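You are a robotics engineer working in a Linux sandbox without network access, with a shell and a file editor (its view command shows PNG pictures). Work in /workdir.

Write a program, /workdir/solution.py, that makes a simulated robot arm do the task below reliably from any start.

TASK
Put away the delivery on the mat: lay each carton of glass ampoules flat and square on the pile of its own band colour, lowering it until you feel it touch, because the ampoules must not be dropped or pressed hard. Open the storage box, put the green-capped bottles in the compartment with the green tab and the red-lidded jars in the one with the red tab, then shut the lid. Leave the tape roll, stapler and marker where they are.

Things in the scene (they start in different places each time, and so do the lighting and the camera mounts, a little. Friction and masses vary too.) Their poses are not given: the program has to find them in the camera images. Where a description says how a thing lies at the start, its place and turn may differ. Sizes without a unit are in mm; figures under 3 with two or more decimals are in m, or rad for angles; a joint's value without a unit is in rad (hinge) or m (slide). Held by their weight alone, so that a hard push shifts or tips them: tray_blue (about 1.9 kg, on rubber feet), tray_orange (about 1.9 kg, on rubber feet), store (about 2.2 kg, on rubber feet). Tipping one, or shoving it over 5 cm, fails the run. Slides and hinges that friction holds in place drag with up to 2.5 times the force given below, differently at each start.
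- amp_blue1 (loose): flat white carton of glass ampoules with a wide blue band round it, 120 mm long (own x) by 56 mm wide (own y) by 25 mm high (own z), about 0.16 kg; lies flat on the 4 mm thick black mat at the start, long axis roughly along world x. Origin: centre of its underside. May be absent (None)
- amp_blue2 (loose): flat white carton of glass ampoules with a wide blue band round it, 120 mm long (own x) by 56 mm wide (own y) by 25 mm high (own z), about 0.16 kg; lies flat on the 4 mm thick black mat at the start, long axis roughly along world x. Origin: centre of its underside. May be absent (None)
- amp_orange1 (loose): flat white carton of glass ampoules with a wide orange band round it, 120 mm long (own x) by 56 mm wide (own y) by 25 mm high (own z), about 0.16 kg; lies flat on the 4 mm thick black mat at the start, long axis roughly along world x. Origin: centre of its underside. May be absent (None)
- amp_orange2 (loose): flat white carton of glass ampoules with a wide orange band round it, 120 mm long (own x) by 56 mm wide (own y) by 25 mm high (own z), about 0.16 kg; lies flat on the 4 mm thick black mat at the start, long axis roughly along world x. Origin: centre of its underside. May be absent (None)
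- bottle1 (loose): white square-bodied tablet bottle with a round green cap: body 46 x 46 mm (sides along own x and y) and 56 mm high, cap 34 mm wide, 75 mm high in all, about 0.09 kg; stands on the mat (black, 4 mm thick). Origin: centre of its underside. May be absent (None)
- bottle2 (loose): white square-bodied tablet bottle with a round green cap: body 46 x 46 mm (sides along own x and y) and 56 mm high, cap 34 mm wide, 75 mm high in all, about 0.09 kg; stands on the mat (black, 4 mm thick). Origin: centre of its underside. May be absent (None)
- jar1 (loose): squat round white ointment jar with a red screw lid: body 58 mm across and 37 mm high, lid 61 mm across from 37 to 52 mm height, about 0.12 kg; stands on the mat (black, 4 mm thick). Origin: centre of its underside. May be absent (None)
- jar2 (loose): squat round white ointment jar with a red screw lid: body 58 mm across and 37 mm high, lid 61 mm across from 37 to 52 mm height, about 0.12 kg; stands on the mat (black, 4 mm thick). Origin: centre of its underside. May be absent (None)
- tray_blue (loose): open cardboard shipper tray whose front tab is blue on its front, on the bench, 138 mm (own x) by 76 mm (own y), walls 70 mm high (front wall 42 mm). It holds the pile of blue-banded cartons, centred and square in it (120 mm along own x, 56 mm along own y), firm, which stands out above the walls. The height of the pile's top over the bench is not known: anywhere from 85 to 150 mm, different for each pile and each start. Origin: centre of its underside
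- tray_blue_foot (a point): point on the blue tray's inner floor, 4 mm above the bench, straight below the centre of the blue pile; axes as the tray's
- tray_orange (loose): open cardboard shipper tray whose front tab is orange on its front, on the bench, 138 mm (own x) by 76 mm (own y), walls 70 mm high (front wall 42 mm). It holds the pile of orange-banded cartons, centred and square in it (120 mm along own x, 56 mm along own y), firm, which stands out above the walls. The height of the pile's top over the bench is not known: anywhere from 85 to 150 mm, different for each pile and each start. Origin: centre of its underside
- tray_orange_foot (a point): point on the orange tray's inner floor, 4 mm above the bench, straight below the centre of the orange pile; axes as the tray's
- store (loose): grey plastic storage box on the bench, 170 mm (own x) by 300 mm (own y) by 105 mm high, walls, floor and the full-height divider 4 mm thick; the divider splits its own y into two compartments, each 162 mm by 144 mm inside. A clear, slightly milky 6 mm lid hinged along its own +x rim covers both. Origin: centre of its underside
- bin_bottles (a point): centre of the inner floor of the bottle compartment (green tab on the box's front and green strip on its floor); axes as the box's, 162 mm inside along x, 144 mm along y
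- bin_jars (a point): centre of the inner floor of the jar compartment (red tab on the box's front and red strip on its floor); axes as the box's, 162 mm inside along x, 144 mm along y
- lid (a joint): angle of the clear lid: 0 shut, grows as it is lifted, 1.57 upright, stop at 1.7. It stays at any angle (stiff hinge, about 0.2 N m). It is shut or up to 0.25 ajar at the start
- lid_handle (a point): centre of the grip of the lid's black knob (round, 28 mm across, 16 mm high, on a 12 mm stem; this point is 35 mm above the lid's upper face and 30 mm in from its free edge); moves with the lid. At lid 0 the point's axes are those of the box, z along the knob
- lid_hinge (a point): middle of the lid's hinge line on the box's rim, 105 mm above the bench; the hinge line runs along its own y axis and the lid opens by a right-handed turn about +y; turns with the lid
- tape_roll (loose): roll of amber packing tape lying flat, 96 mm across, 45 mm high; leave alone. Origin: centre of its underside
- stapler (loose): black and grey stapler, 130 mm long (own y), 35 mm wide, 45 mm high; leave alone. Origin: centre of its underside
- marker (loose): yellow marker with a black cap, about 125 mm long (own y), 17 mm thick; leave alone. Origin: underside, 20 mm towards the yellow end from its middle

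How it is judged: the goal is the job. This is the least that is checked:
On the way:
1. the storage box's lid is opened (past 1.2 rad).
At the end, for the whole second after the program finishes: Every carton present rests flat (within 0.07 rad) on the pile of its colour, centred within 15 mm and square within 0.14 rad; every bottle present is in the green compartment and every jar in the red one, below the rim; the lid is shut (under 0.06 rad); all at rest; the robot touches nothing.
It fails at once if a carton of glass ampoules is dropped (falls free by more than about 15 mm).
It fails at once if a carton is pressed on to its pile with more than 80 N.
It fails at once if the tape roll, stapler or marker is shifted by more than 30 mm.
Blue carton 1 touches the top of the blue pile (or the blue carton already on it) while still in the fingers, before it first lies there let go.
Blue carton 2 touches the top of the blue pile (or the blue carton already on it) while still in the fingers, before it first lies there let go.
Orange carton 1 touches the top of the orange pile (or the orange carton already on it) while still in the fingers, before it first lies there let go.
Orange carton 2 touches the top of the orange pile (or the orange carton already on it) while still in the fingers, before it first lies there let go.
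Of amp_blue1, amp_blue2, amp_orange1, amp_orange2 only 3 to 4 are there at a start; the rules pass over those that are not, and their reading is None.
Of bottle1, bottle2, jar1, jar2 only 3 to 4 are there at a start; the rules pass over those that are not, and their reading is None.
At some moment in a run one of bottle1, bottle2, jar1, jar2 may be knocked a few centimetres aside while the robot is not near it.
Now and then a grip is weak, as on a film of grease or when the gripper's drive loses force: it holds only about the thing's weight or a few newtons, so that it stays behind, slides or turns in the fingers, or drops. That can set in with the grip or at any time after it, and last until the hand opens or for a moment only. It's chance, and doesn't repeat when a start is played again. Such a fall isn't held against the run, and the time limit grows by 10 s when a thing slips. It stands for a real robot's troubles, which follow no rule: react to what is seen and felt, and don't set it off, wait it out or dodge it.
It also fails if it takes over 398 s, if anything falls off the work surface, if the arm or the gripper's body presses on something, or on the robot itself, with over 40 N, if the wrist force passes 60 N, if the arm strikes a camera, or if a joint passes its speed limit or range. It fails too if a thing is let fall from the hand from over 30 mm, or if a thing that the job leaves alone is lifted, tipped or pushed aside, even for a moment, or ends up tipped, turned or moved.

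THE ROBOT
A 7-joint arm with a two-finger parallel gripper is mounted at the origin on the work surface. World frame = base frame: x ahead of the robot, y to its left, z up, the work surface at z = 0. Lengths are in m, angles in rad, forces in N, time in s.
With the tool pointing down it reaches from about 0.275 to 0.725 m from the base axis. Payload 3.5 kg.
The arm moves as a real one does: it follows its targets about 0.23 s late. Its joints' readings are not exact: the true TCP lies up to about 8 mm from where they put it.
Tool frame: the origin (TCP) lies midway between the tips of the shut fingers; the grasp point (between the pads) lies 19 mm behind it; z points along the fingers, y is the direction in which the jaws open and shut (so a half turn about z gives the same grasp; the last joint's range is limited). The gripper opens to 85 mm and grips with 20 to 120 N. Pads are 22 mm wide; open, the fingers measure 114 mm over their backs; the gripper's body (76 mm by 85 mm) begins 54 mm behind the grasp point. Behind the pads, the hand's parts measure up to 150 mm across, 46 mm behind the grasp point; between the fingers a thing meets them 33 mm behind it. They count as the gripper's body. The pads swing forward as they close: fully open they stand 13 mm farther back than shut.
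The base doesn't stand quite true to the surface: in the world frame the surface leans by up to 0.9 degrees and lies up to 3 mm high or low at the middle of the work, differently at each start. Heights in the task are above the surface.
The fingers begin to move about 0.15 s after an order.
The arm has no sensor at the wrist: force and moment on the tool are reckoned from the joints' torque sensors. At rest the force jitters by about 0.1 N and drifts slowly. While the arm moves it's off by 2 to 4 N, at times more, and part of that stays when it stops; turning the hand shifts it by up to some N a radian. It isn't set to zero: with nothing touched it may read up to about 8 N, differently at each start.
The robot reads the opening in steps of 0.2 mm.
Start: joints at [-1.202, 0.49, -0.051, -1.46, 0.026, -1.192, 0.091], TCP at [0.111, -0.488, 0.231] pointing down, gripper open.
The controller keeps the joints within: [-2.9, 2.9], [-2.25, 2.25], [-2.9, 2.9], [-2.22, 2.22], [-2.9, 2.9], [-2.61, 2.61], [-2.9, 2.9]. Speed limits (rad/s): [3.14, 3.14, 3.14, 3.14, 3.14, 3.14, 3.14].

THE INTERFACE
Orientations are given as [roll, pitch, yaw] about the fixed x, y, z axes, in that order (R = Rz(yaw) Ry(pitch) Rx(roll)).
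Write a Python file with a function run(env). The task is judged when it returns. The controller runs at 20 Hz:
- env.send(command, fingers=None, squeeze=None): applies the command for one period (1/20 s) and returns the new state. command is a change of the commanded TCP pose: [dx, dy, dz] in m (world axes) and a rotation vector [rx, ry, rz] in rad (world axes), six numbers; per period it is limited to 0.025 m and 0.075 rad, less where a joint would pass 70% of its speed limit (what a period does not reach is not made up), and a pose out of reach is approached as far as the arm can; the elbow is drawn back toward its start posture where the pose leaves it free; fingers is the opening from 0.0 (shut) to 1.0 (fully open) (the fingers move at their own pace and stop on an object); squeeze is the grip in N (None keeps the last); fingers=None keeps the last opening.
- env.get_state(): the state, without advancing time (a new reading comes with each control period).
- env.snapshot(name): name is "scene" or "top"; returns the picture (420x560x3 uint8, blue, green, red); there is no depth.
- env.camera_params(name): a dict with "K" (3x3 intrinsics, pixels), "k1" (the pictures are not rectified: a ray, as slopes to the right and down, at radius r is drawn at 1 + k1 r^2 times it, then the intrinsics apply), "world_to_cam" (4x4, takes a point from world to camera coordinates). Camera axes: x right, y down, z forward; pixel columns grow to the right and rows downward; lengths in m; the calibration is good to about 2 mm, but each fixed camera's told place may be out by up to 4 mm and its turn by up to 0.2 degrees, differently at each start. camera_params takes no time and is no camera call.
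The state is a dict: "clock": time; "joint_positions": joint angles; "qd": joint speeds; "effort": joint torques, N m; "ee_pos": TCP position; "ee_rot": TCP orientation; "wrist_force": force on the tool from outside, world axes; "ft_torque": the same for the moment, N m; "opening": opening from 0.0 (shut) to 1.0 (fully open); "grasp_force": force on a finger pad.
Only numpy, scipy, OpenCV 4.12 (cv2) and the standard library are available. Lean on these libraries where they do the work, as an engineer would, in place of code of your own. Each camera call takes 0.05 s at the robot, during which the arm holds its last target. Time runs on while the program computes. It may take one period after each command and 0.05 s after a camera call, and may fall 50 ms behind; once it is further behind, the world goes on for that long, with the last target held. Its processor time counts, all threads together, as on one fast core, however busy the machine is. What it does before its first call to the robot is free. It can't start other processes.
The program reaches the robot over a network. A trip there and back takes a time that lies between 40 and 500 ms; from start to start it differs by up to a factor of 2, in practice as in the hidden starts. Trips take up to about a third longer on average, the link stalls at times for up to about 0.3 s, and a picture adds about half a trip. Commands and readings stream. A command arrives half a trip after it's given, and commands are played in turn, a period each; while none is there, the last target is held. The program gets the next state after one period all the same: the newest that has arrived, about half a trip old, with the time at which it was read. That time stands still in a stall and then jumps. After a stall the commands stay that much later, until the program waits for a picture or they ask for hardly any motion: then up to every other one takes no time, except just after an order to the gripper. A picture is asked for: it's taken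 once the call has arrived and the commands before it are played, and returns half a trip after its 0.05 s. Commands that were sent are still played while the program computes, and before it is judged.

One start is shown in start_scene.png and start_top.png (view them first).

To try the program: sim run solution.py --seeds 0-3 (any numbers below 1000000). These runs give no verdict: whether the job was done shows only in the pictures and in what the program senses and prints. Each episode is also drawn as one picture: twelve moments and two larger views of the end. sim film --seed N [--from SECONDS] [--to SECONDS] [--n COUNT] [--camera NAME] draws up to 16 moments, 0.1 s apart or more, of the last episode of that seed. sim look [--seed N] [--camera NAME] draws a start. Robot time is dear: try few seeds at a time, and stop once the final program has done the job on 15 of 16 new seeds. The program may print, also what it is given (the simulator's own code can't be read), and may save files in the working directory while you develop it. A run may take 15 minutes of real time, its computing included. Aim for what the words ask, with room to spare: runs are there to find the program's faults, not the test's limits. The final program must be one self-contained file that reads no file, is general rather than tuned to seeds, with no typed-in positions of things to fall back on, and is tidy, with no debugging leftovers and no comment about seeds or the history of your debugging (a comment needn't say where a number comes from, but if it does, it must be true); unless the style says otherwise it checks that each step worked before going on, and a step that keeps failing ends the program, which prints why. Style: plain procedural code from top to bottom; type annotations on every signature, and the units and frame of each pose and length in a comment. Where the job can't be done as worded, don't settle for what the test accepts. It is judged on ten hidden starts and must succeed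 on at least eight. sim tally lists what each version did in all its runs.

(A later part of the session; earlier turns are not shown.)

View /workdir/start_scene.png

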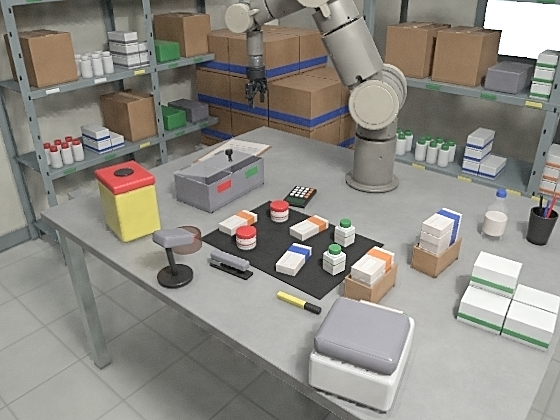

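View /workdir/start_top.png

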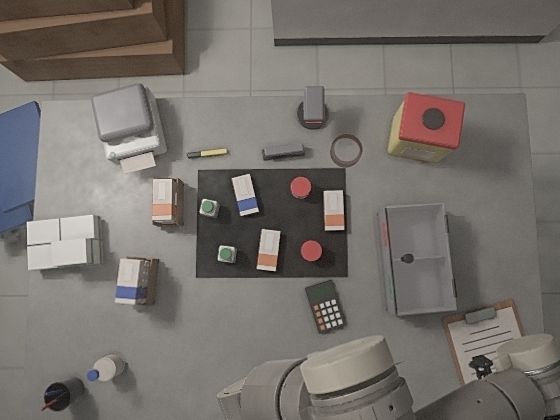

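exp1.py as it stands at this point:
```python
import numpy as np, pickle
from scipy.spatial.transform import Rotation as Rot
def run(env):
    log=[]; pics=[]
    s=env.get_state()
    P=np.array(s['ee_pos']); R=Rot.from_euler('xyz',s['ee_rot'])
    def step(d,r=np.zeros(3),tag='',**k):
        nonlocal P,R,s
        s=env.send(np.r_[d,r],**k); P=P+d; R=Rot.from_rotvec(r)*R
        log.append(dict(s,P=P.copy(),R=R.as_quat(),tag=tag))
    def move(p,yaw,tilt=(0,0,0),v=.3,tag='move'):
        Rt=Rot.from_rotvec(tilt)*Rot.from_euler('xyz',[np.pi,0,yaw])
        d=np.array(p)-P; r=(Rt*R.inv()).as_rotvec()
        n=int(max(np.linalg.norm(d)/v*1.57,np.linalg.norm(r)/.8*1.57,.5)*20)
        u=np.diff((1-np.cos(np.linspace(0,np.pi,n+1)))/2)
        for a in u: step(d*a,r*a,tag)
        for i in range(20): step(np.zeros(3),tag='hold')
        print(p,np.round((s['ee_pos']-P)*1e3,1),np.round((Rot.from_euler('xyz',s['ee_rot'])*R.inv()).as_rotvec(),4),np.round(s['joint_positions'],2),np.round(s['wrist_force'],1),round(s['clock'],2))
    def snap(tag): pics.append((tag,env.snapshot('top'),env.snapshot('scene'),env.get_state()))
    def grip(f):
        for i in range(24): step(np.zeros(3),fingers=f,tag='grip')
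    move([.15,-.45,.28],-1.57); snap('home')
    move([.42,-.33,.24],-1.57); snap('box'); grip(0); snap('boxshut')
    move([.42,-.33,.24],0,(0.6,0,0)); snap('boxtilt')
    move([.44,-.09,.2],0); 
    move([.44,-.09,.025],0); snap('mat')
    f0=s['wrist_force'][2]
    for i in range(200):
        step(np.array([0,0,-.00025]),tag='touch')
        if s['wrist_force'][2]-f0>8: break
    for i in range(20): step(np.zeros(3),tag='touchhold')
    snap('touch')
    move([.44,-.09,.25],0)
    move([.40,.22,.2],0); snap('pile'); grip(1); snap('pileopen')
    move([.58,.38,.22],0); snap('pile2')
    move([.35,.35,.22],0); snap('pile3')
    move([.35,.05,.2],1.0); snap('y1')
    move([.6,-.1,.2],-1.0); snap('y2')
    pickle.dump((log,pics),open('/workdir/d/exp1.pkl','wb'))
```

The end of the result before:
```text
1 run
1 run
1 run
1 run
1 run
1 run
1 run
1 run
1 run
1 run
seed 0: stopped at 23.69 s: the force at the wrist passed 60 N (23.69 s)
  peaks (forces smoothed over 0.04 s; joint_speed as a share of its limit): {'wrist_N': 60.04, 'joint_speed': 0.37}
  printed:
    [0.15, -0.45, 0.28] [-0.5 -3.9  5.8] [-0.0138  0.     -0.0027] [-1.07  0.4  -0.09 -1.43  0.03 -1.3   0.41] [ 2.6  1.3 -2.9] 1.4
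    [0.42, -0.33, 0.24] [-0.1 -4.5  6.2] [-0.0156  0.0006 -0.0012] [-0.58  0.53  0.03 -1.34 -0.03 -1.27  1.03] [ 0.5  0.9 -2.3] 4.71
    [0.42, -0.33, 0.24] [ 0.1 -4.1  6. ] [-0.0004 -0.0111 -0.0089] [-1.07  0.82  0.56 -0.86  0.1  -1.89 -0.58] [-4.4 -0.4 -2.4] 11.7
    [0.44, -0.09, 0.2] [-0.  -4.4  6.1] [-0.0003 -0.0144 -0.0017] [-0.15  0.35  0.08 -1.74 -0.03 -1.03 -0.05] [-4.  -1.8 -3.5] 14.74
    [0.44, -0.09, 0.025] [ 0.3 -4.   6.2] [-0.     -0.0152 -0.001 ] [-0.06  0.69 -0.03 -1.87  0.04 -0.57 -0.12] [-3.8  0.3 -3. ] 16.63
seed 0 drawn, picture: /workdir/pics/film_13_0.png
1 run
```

```bash
cd /workdir; python3 - <<'E'
s=open('exp1.py').read()
s=s.replace("    s=env.get_state()\n    P=","    for i in range(20): s=env.send(np.zeros(6)); log.append(dict(s,P=s['ee_pos'],R=None,tag='init'))\n    P=")
s=s.replace("move([.44,-.09,.025],0)","move([.44,-.09,.014],0)").replace("range(200)","range(400)").replace("-.00025]),tag='touch')","-.0001]),tag='touch'); print(round(s['clock'],2),round(P[2]*1e3,2),round(s['ee_pos'][2]*1e3,2),np.round(s['wrist_force'],1)) if s['wrist_force'][2]-f0>.7 else 0").replace("f0>8","f0>4")
s=s.replace("tag='touchhold')","tag='touchhold'); print(round(s['clock'],2),round(P[2]*1e3,2),round(s['ee_pos'][2]*1e3,2),np.round(s['wrist_force'],1))")
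open('exp1.py','w').write(s)
E
sim run exp1.py --seeds 0
```

```text
seed 0: ran (48.23 s, 0.05 s of it while the program computed)
  peaks (forces smoothed over 0.04 s; joint_speed as a share of its limit): {'wrist_N': 1.77, 'joint_speed': 0.42}
  printed:
    [0.15, -0.45, 0.28] [-0.5 -3.8  5.6] [-0.0134  0.0001 -0.0024] [-1.07  0.4  -0.09 -1.43  0.03 -1.3   0.41] [ 0.6  2.2 -5.3] 2.36
    [0.42, -0.33, 0.24] [-0.1 -4.4  6.1] [-0.0155  0.0006 -0.001 ] [-0.58  0.53  0.03 -1.34 -0.03 -1.27  1.03] [ 1.4 -0.2 -3.1] 5.71
    [0.42, -0.33, 0.24] [ 0.1 -4.1  6. ] [-0.0004 -0.011  -0.0087] [-1.07  0.82  0.56 -0.86  0.1  -1.89 -0.58] [-2.8  0.5 -1.2] 12.72
    [0.44, -0.09, 0.2] [-0.  -4.4  6. ] [-0.0003 -0.0142 -0.0017] [-0.15  0.35  0.09 -1.74 -0.03 -1.03 -0.05] [-1.8 -0.8 -2.8] 15.72
    [0.44, -0.09, 0.014] [ 0.3 -3.9  6.2] [-0.     -0.015  -0.0009] [-0.06  0.71 -0.03 -1.87  0.05 -0.54 -0.13] [-5.8 -3.  -5.2] 17.68
    18.53 13.9 20.0 [-4.4 -1.8 -3.6]
    18.59 13.8 20.0 [-4.4 -1.8 -3.7]
    18.62 13.7 20.0 [-4.5 -1.7 -3.9]
    18.68 13.6 20.0 [-4.6 -1.6 -3.7]
    18.73 13.5 20.01 [-4.6 -1.6 -3.8]
    18.78 13.4 20.01 [-4.5 -1.6 -3.8]
    18.83 13.3 20.0 [-4.6 -1.6 -3.8]
    18.88 13.2 19.96 [-4.1 -2.1 -3.8]
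    18.93 13.1 19.9 [-3.8 -2.2 -3.7]
    18.98 13.0 19.84 [-3.9 -2.4 -3.9]
    19.03 12.9 19.75 [-3.5 -2.4 -3.7]
    19.07 12.8 19.7 [-3.4 -2.7 -3.7]
    19.13 12.7 19.56 [-3.1 -2.  -3.6]
    19.18 12.6 19.47 [-3.8 -1.7 -3.7]
    19.23 12.5 19.37 [-3.5 -1.2 -3.4]
    19.28 12.4 19.27 [-3.4 -1.3 -3.7]
    19.33 12.3 19.17 [-4.1 -1.5 -3.7]
    19.38 12.2 19.08 [-4.2 -1.6 -4.2]
    19.43 12.1 18.98 [-3.9 -1.5 -4. ]
    19.48 12.0 18.88 [-3.7 -1.3 -3.6]
    19.53 11.9 18.79 [-3.1 -1.  -3.3]
    19.59 11.8 18.68 [-2.9 -0.4 -3.2]
    19.63 11.7 18.6 [-2.8 -0.3 -2.8]
    19.67 11.6 18.53 [-3.1 -0.1 -2.5]
    19.71 11.5 18.46 [-3.  -0.5 -2.2]
    19.78 11.4 18.31 [-3.  -0.5 -2.1]
    19.83 11.3 18.21 [-3.1 -0.5 -2.3]
    19.87 11.2 18.13 [-3.3 -0.6 -2.5]
    19.93 11.1 18.02 [-3.1 -0.6 -1.9]
    19.98 11.0 17.93 [-3.4 -0.5 -1.7]
    20.03 10.9 17.8 [-3.4 -0.1 -1.7]
    20.08 10.8 17.71 [-3.2  0.7 -1.8]
    20.12 10.7 17.62 [-3.3  0.5 -1.5]
    20.18 10.6 17.51 [-3.2  0.3 -1.6]
    20.23 10.5 17.4 [-3.4 -0.1 -2. ]
    20.27 10.4 17.32 [-3.3 -0.3 -2.2]
    20.32 10.3 17.22 [-3.2 -0.3 -1.9]
    20.38 10.2 17.12 [-3.4 -1.  -2. ]
    20.43 10.1 17.01 [-2.6 -1.1 -2.2]
    20.48 10.0 16.91 [-2.1 -1.  -2.3]
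    20.53 9.9 16.81 [-2.2 -1.2 -2.1]
    20.57 9.8 16.71 [-2.2 -0.9 -2.1]
    20.62 9.7 16.62 [-1.9 -0.7 -2.5]
    20.67 9.6 16.54 [-1.8 -0.7 -2.7]
    20.73 9.5 16.41 [-1.9 -0.4 -2. ]
    20.78 9.4 16.31 [-2.3 -0.3 -2. ]
    20.81 9.3 16.26 [-2.6 -0.5 -1.7]
    20.86 9.2 16.16 [-2.4 -0.9 -1.7]
    20.91 9.1 16.05 [-3.  -0.7 -2.4]
    20.97 9.0 15.94 [-2.9 -0.6 -2.1]
    21.02 8.9 15.84 [-2.9 -0.3 -1.9]
    21.08 8.8 15.71 [-3.  -0.8 -1.8]
    21.12 8.7 15.62 [-3.2 -0.6 -1.9]
    21.18 8.6 15.52 [-3.4 -0.5 -1.5]
    21.23 8.5 15.41 [-3.2 -0.7 -1. ]
    21.28 8.5 15.32 [-3.3  0.1 -1.1]
    21.31 8.5 15.27 [-4.   0.1 -1.3]
    21.35 8.5 15.19 [-3.7 -0.1 -0.7]
    21.41 8.5 15.07 [-3.3  0.1 -0.6]
    21.44 8.5 15.0 [-3.4  0.7 -1.2]
    21.52 8.5 14.84 [-3.5  0.9 -1.6]
    21.57 8.5 14.74 [-3.   0.5 -2.1]
    21.63 8.5 14.64 [-3.2  0.3 -2.7]
    21.68 8.5 14.59 [-3.   0.6 -2.9]
    21.73 8.5 14.55 [-3.3  0.4 -2.6]
    21.78 8.5 14.54 [-3.   0.9 -2.5]
    21.83 8.5 14.53 [-3.   0.9 -2.1]
    21.88 8.5 14.52 [-3.2  0.5 -2.1]
    21.93 8.5 14.51 [-3.1  0.5 -1.8]
    21.97 8.5 14.51 [-3.5  0.8 -2.2]
    22.03 8.5 14.51 [-3.5  0.8 -1.9]
    22.06 8.5 14.52 [-3.6  0.7 -1.9]
    22.13 8.5 14.51 [-3.5  0.6 -2.2]
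    22.15 8.5 14.51 [-3.5  0.6 -2.1]
    22.15 8.5 14.51 [-3.5  0.6 -2.1]
    [0.44, -0.09, 0.25] [-0.2 -4.   5.5] [ 0.0002 -0.0134 -0.0013] [ 0.02  0.38 -0.15 -1.57  0.06 -1.18 -0.14] [-3.5 -0.9 -4. ] 25.38
    [0.4, 0.22, 0.2] [ 0.4 -4.4  6.1] [-0.0004 -0.0148 -0.0016] [ 0.67  0.41 -0.07 -1.67  0.02 -1.05  0.6 ] [-5.8 -1.7 -2. ] 28.03
    [0.58, 0.38, 0.22] [-0.5 -4.1  4.1] [-0.0015 -0.0117 -0.0006] [ 0.57  0.92  0.29 -0.64 -0.24 -1.59  0.74] [-3.1 -1.  -2.7] 33.44
    [0.35, 0.35, 0.22] [ 0.3 -4.1  6.7] [ 0.001  -0.0151 -0.0018] [ 0.92  0.46 -0.03 -1.52  0.   -1.15  0.9 ] [-2.8  0.2 -2.4] 36.55
    [0.35, 0.05, 0.2] [-0.2 -4.2  5.9] [ 0.012  -0.0072 -0.0014] [ 0.44  0.24 -0.19 -1.93  0.07 -0.96 -0.78] [-3.3 -5.  -2.6] 40.28
    [0.6, -0.1, 0.2] [ 0.1 -4.   6.1] [-0.012  -0.0074 -0.001 ] [-0.02  0.78 -0.11 -1.04  0.07 -1.32  0.89] [-1.   2.9 -2.2] 45.95
seed 0 drawn, picture: /workdir/pics/film_14_0.png
1 run
```

```bash
cd /workdir; python3 - <<'E'
import pickle,numpy as np,cv2
np.set_printoptions(suppress=True,linewidth=200,precision=4)
log,pics=pickle.load(open('d/exp1.pkl','rb'))
for l in log[:60:2]: print(round(l['clock'],2),l['tag'],l['P'],l['ee_pos'],l['joint_positions'],np.round(l['wrist_force'],1))
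print([ (round(l['clock'],2),round(l['opening']*85,1),round(l['grasp_force'],1)) for l in log if l['tag']=='grip'])
ims=[np.hstack([p[1],p[2]]) for p in pics]
print([p[0] for p in pics])
ims.append(ims[0])
cv2.imwrite('d/a.png',np.vstack([np.hstack([ims[i],ims[i+1]]) for i in range(0,12,2)])[:,:])
try:
  import matplotlib; print('mpl')
except Exception as e: print(e)
E
```

View /workdir/d/a.png

```text
0.0 init [ 0.1109 -0.4835  0.2252] [ 0.1109 -0.4835  0.2252] [-1.2015  0.4977 -0.0489 -1.4666  0.0267 -1.1923  0.0911] [ 1.8  1.1 -1.7]
0.03 init [ 0.1109 -0.4835  0.2252] [ 0.1109 -0.4835  0.2252] [-1.2015  0.4978 -0.0489 -1.4666  0.0267 -1.1923  0.0911] [ 2.1  1.  -2. ]
0.15 init [ 0.1109 -0.4835  0.2253] [ 0.1109 -0.4835  0.2253] [-1.2015  0.4977 -0.049  -1.4666  0.0267 -1.1923  0.0911] [ 1.6  0.9 -1.4]
0.23 init [ 0.1108 -0.4835  0.2253] [ 0.1108 -0.4835  0.2253] [-1.2015  0.4977 -0.049  -1.4666  0.0267 -1.1923  0.0911] [ 0.7  0.2 -1.8]
0.33 init [ 0.1109 -0.4835  0.2252] [ 0.1109 -0.4835  0.2252] [-1.2015  0.4977 -0.0489 -1.4666  0.0267 -1.1923  0.0911] [ 0.5 -0.7 -1.6]
0.45 init [ 0.1108 -0.4835  0.2253] [ 0.1108 -0.4835  0.2253] [-1.2015  0.4977 -0.049  -1.4666  0.0267 -1.1923  0.0911] [ 0.7 -0.9 -1.5]
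0.55 init [ 0.1108 -0.4835  0.2253] [ 0.1108 -0.4835  0.2253] [-1.2016  0.4977 -0.049  -1.4666  0.0267 -1.1923  0.0911] [ 0.6 -0.8 -1.9]
0.63 init [ 0.1109 -0.4835  0.2253] [ 0.1109 -0.4835  0.2253] [-1.2015  0.4977 -0.049  -1.4666  0.0267 -1.1923  0.0911] [ 1.  -0.8 -2. ]
0.72 init [ 0.1108 -0.4835  0.2253] [ 0.1108 -0.4835  0.2253] [-1.2015  0.4977 -0.049  -1.4666  0.0267 -1.1923  0.0911] [ 1.  -0.5 -2.1]
0.85 init [ 0.1108 -0.4835  0.2253] [ 0.1108 -0.4835  0.2253] [-1.2015  0.4977 -0.049  -1.4666  0.0267 -1.1923  0.0911] [ 1.3 -0.3 -1.8]
0.94 move [ 0.1118 -0.4827  0.2266] [ 0.1108 -0.4835  0.2253] [-1.2015  0.4977 -0.049  -1.4666  0.0267 -1.1923  0.0911] [ 1.3 -0.6 -1.8]
1.04 move [ 0.1189 -0.4766  0.2366] [ 0.1108 -0.4835  0.2253] [-1.2015  0.4977 -0.049  -1.4666  0.0267 -1.1923  0.0911] [ 1.4 -0.3 -1.7]
1.15 move [ 0.1304 -0.4668  0.2526] [ 0.1109 -0.4835  0.2253] [-1.2015  0.4977 -0.049  -1.4666  0.0267 -1.1923  0.0911] [ 1.5 -0.4 -2. ]
1.23 move [ 0.1419 -0.4569  0.2687] [ 0.1108 -0.4835  0.2253] [-1.2015  0.4977 -0.049  -1.4666  0.0267 -1.1923  0.0911] [ 1.7 -0.3 -1.9]
1.34 move [ 0.149  -0.4508  0.2787] [ 0.1114 -0.4828  0.2264] [-1.1989  0.4957 -0.0502 -1.4664  0.0267 -1.1945  0.1027] [ 0.3 -0.4 -2.8]
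1.45 hold [ 0.15 -0.45  0.28] [ 0.116  -0.4797  0.2359] [-1.1806  0.4807 -0.0581 -1.4617  0.027  -1.2086  0.1458] [ 0.6  0.1 -3.8]
1.54 hold [ 0.15 -0.45  0.28] [ 0.1239 -0.4737  0.247 ] [-1.1542  0.4622 -0.0671 -1.4572  0.0293 -1.2278  0.2048] [-0.   0.  -3.9]
1.64 hold [ 0.15 -0.45  0.28] [ 0.134  -0.4659  0.2608] [-1.1204  0.4397 -0.0775 -1.45    0.0308 -1.2531  0.2801] [ 3.6  1.2 -2.5]
1.75 hold [ 0.15 -0.45  0.28] [ 0.1432 -0.4591  0.2737] [-1.0899  0.4193 -0.0858 -1.4421  0.0314 -1.276   0.3471] [ 2.   2.6 -4.4]
1.85 hold [ 0.15 -0.45  0.28] [ 0.1474 -0.4555  0.2796] [-1.0755  0.4098 -0.0896 -1.4384  0.0314 -1.2874  0.3817] [ 2.1  0.6 -2.7]
1.94 hold [ 0.15 -0.45  0.28] [ 0.1487 -0.4541  0.282 ] [-1.0703  0.4063 -0.0911 -1.4367  0.0314 -1.2924  0.3975] [ 2.6  2.  -3.4]
2.04 hold [ 0.15 -0.45  0.28] [ 0.1492 -0.4538  0.2836] [-1.0685  0.4041 -0.0918 -1.435   0.0314 -1.2949  0.4056] [ 2.1  2.9 -4.9]
2.12 hold [ 0.15 -0.45  0.28] [ 0.1494 -0.4538  0.2844] [-1.068   0.4029 -0.0918 -1.4343  0.0314 -1.2958  0.4086] [ 1.   1.9 -5.3]
2.23 hold [ 0.15 -0.45  0.28] [ 0.1495 -0.4538  0.2851] [-1.0679  0.4016 -0.0918 -1.4339  0.0314 -1.2964  0.4106] [ 0.6  2.4 -5.2]
2.32 hold [ 0.15 -0.45  0.28] [ 0.1495 -0.4538  0.2855] [-1.0679  0.4009 -0.0919 -1.4337  0.0314 -1.2966  0.4115] [ 0.5  2.6 -4.4]
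3.22 move [ 0.1507 -0.4497  0.2799] [ 0.1503 -0.4542  0.2862] [-1.0692  0.399  -0.0878 -1.4337  0.0295 -1.2968  0.4132] [ 3.4  1.3 -4.1]
3.31 move [ 0.1562 -0.4472  0.2791] [ 0.1503 -0.4542  0.2862] [-1.0693  0.3989 -0.0878 -1.4337  0.0295 -1.2968  0.4132] [ 3.3  1.3 -4. ]
3.42 move [ 0.167  -0.4425  0.2775] [ 0.1503 -0.4542  0.2862] [-1.0694  0.3989 -0.0878 -1.4337  0.0294 -1.2968  0.4132] [ 3.1  1.3 -3.8]
3.52 move [ 0.1826 -0.4355  0.2752] [ 0.1503 -0.4542  0.2862] [-1.0694  0.3989 -0.0878 -1.4338  0.0294 -1.2968  0.4135] [ 2.7  1.5 -3.7]
3.62 move [ 0.2024 -0.4267  0.2722] [ 0.1505 -0.4539  0.2862] [-1.0685  0.3986 -0.0876 -1.4343  0.0289 -1.2968  0.4172] [ 1.6 -0.2 -4.8]
[(6.56, 84.9, 0.0), (6.61, 84.9, 0.0), (6.66, 84.9, 0.0), (6.71, 84.9, 0.0), (6.78, 84.9, 0.0), (6.82, 84.9, 0.0), (6.87, 84.9, 0.0), (6.91, 84.4, 0.0), (6.97, 77.2, 0.0), (7.02, 70.5, 0.0), (7.07, 63.6, 0.0), (7.12, 56.4, 0.0), (7.14, 52.5, 0.0), (7.22, 41.3, 0.0), (7.27, 33.3, 0.0), (7.29, 29.5, 0.0), (7.34, 21.3, 0.0), (7.42, 9.6, 0.0), (7.46, 3.4, 0.0), (7.49, 0.5, 0.0), (7.56, 0.0, 0.0), (7.61, 0.0, 0.0), (7.67, 0.0, 0.0), (7.72, 0.0, 0.0), (29.15, 0.0, 0.0), (29.19, 0.0, 0.0), (29.25, 0.0, 0.0), (29.3, 0.0, 0.0), (29.37, 0.0, 0.0), (29.43, 0.0, 0.0), (29.46, 0.0, 0.0), (29.52, 4.8, 0.0), (29.56, 10.8, 0.0), (29.57, 13.2, 0.0), (29.65, 24.5, 0.0), (29.71, 33.1, 0.0), (29.77, 41.7, 0.0), (29.8, 46.8, 0.0), (29.86, 55.4, 0.0), (29.9, 61.4, 0.0), (29.93, 65.0, 0.0), (30.02, 77.5, 0.0), (30.05, 81.8, 0.0), (30.11, 84.9, 0.0), (30.15, 84.9, 0.0), (30.15, 84.9, 0.0), (30.15, 84.9, 0.0), (30.15, 84.9, 0.0)]
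['home', 'box', 'boxshut', 'boxtilt', 'mat', 'touch', 'pile', 'pileopen', 'pile2', 'pile3', 'y1', 'y2']
No module named 'matplotlib'
```

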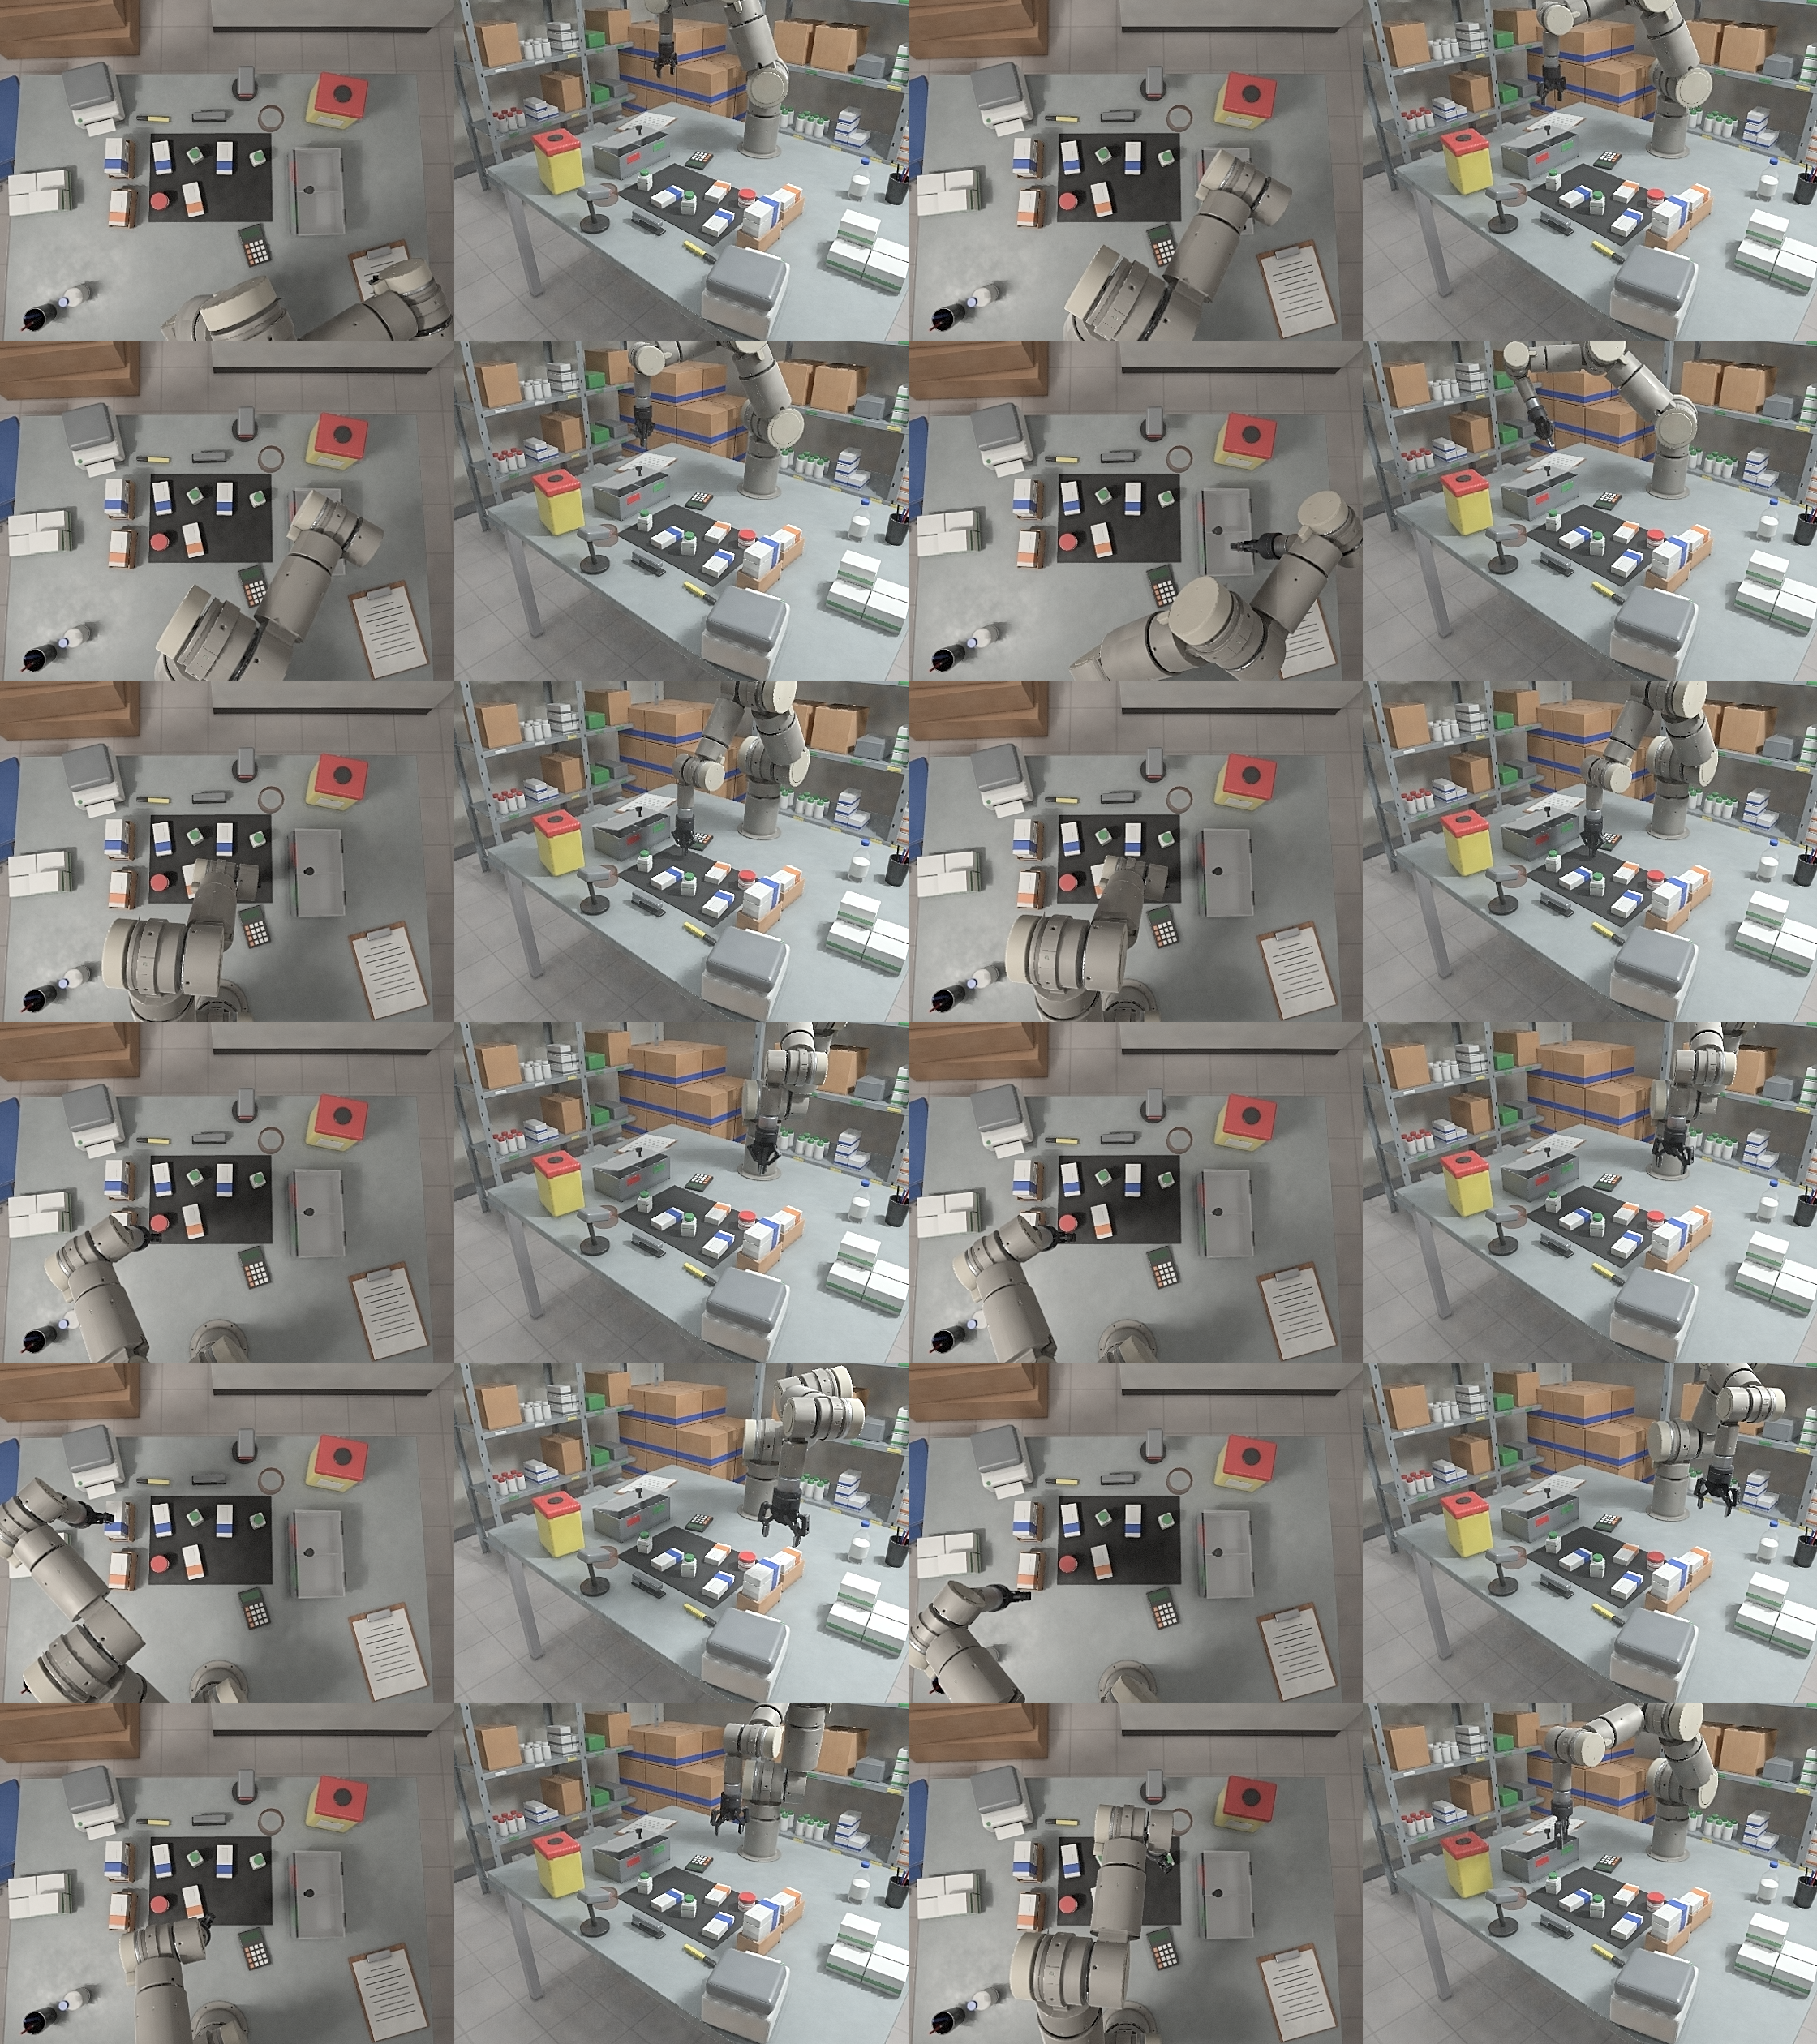

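```bash
cd /workdir; cat > kin.py <<'E'
import pickle,numpy as np,cv2
from scipy.spatial.transform import Rotation as Rot
from scipy.optimize import least_squares
np.set_printoptions(suppress=True,linewidth=200,precision=5)
log,pics=pickle.load(open('d/exp1.pkl','rb'))
L=log[::8]
Q=np.array([l['joint_positions'] for l in L]);P=np.array([l['ee_pos'] for l in L]);R=Rot.from_euler('xyz',[l['ee_rot'] for l in L])
import itertools
def fk(Q,sg,off):
    r=Rot.identity(len(Q));p=np.zeros((len(Q),3))
    for i in range(7):
        p=p+r.apply(off[i]); ax=np.array([0,0,1.]) if i%2==0 else np.array([0,1.,0])
        r=r*Rot.from_rotvec(np.outer(Q[:,i]*sg[i],ax))
    return p+r.apply(off[7]),r
best=[]
for sg in itertools.product([1,-1],repeat=7):
    r=fk(Q,sg,np.zeros((8,3)))[1]; d=r.inv()*R; m=d.mean(); best.append(((m.inv()*d).magnitude().mean(),sg,m.as_rotvec()))
best.sort(key=lambda b:b[0]); print(best[:3])
sg=best[0][1]
f=lambda x:np.r_[(fk(Q,sg,x.reshape(8,3))[0]-P).ravel(),1e-4*x]
o=least_squares(f,np.zeros(24)); print(o.x.reshape(8,3),np.abs(o.fun).max())
s=pickle.load(open('d/s0.pkl','rb'))
def proj(c,X):
    Y=X@c['world_to_cam'][:3,:3].T+c['world_to_cam'][:3,3]; u=Y[...,:2]/Y[...,2:]; u=u*(1+c['k1']*(u**2).sum(-1,keepdims=True)); return u*c['K'][0,0]+c['K'][:2,2]
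rows=[]
for i in (2,3,6,7,8,9):
    p=pics[i];row=[]
    for im,c in ((p[1],s['top_p']),(p[2],s['scene_p'])):
        u=proj(c,p[3]['ee_pos']); M=np.array([[6,0,200-6*u[0]],[0,6,(200 if c is s['top_p'] else 320)-6*u[1]]]); z=cv2.warpAffine(im,M,(400,400),flags=cv2.INTER_CUBIC); cv2.circle(z,(200,200 if c is s['top_p'] else 320),3,(0,0,255),-1); row.append(z)
    rows.append(np.hstack(row))
cv2.imwrite('d/a.png',np.vstack([np.hstack(rows[i:i+2]) for i in (0,2,4)]))
for n in ('top_p','scene_p'): print(np.linalg.inv(s[n]['world_to_cam'])[:3,3])
E
python3 kin.py
```

View /workdir/d/a.png

```text
[(np.float64(4.245448523964825e-16), (1, 1, 1, -1, 1, -1, 1), array([0.     , 0.     , 3.14159])), (np.float64(0.13270281362037648), (1, 1, 1, -1, -1, -1, 1), array([ 0.0364 , -0.10446, -3.09417])), (np.float64(0.17461468296866223), (1, -1, 1, 1, 1, 1, 1), array([-0.02187,  0.14245,  3.13828]))]
[[-0.       0.       0.17235]
 [-0.       0.0597   0.17235]
 [-0.       0.0597   0.20834]
 [ 0.      -0.04966  0.20834]
 [-0.      -0.04966  0.16556]
 [ 0.      -0.03803  0.16556]
 [-0.      -0.03803  0.18054]
 [-0.       0.       0.18054]] 2.0834499929071496e-05
[ 0.39443 -0.04695  1.43513]
[1.47825 0.7784  0.7823 ]
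```

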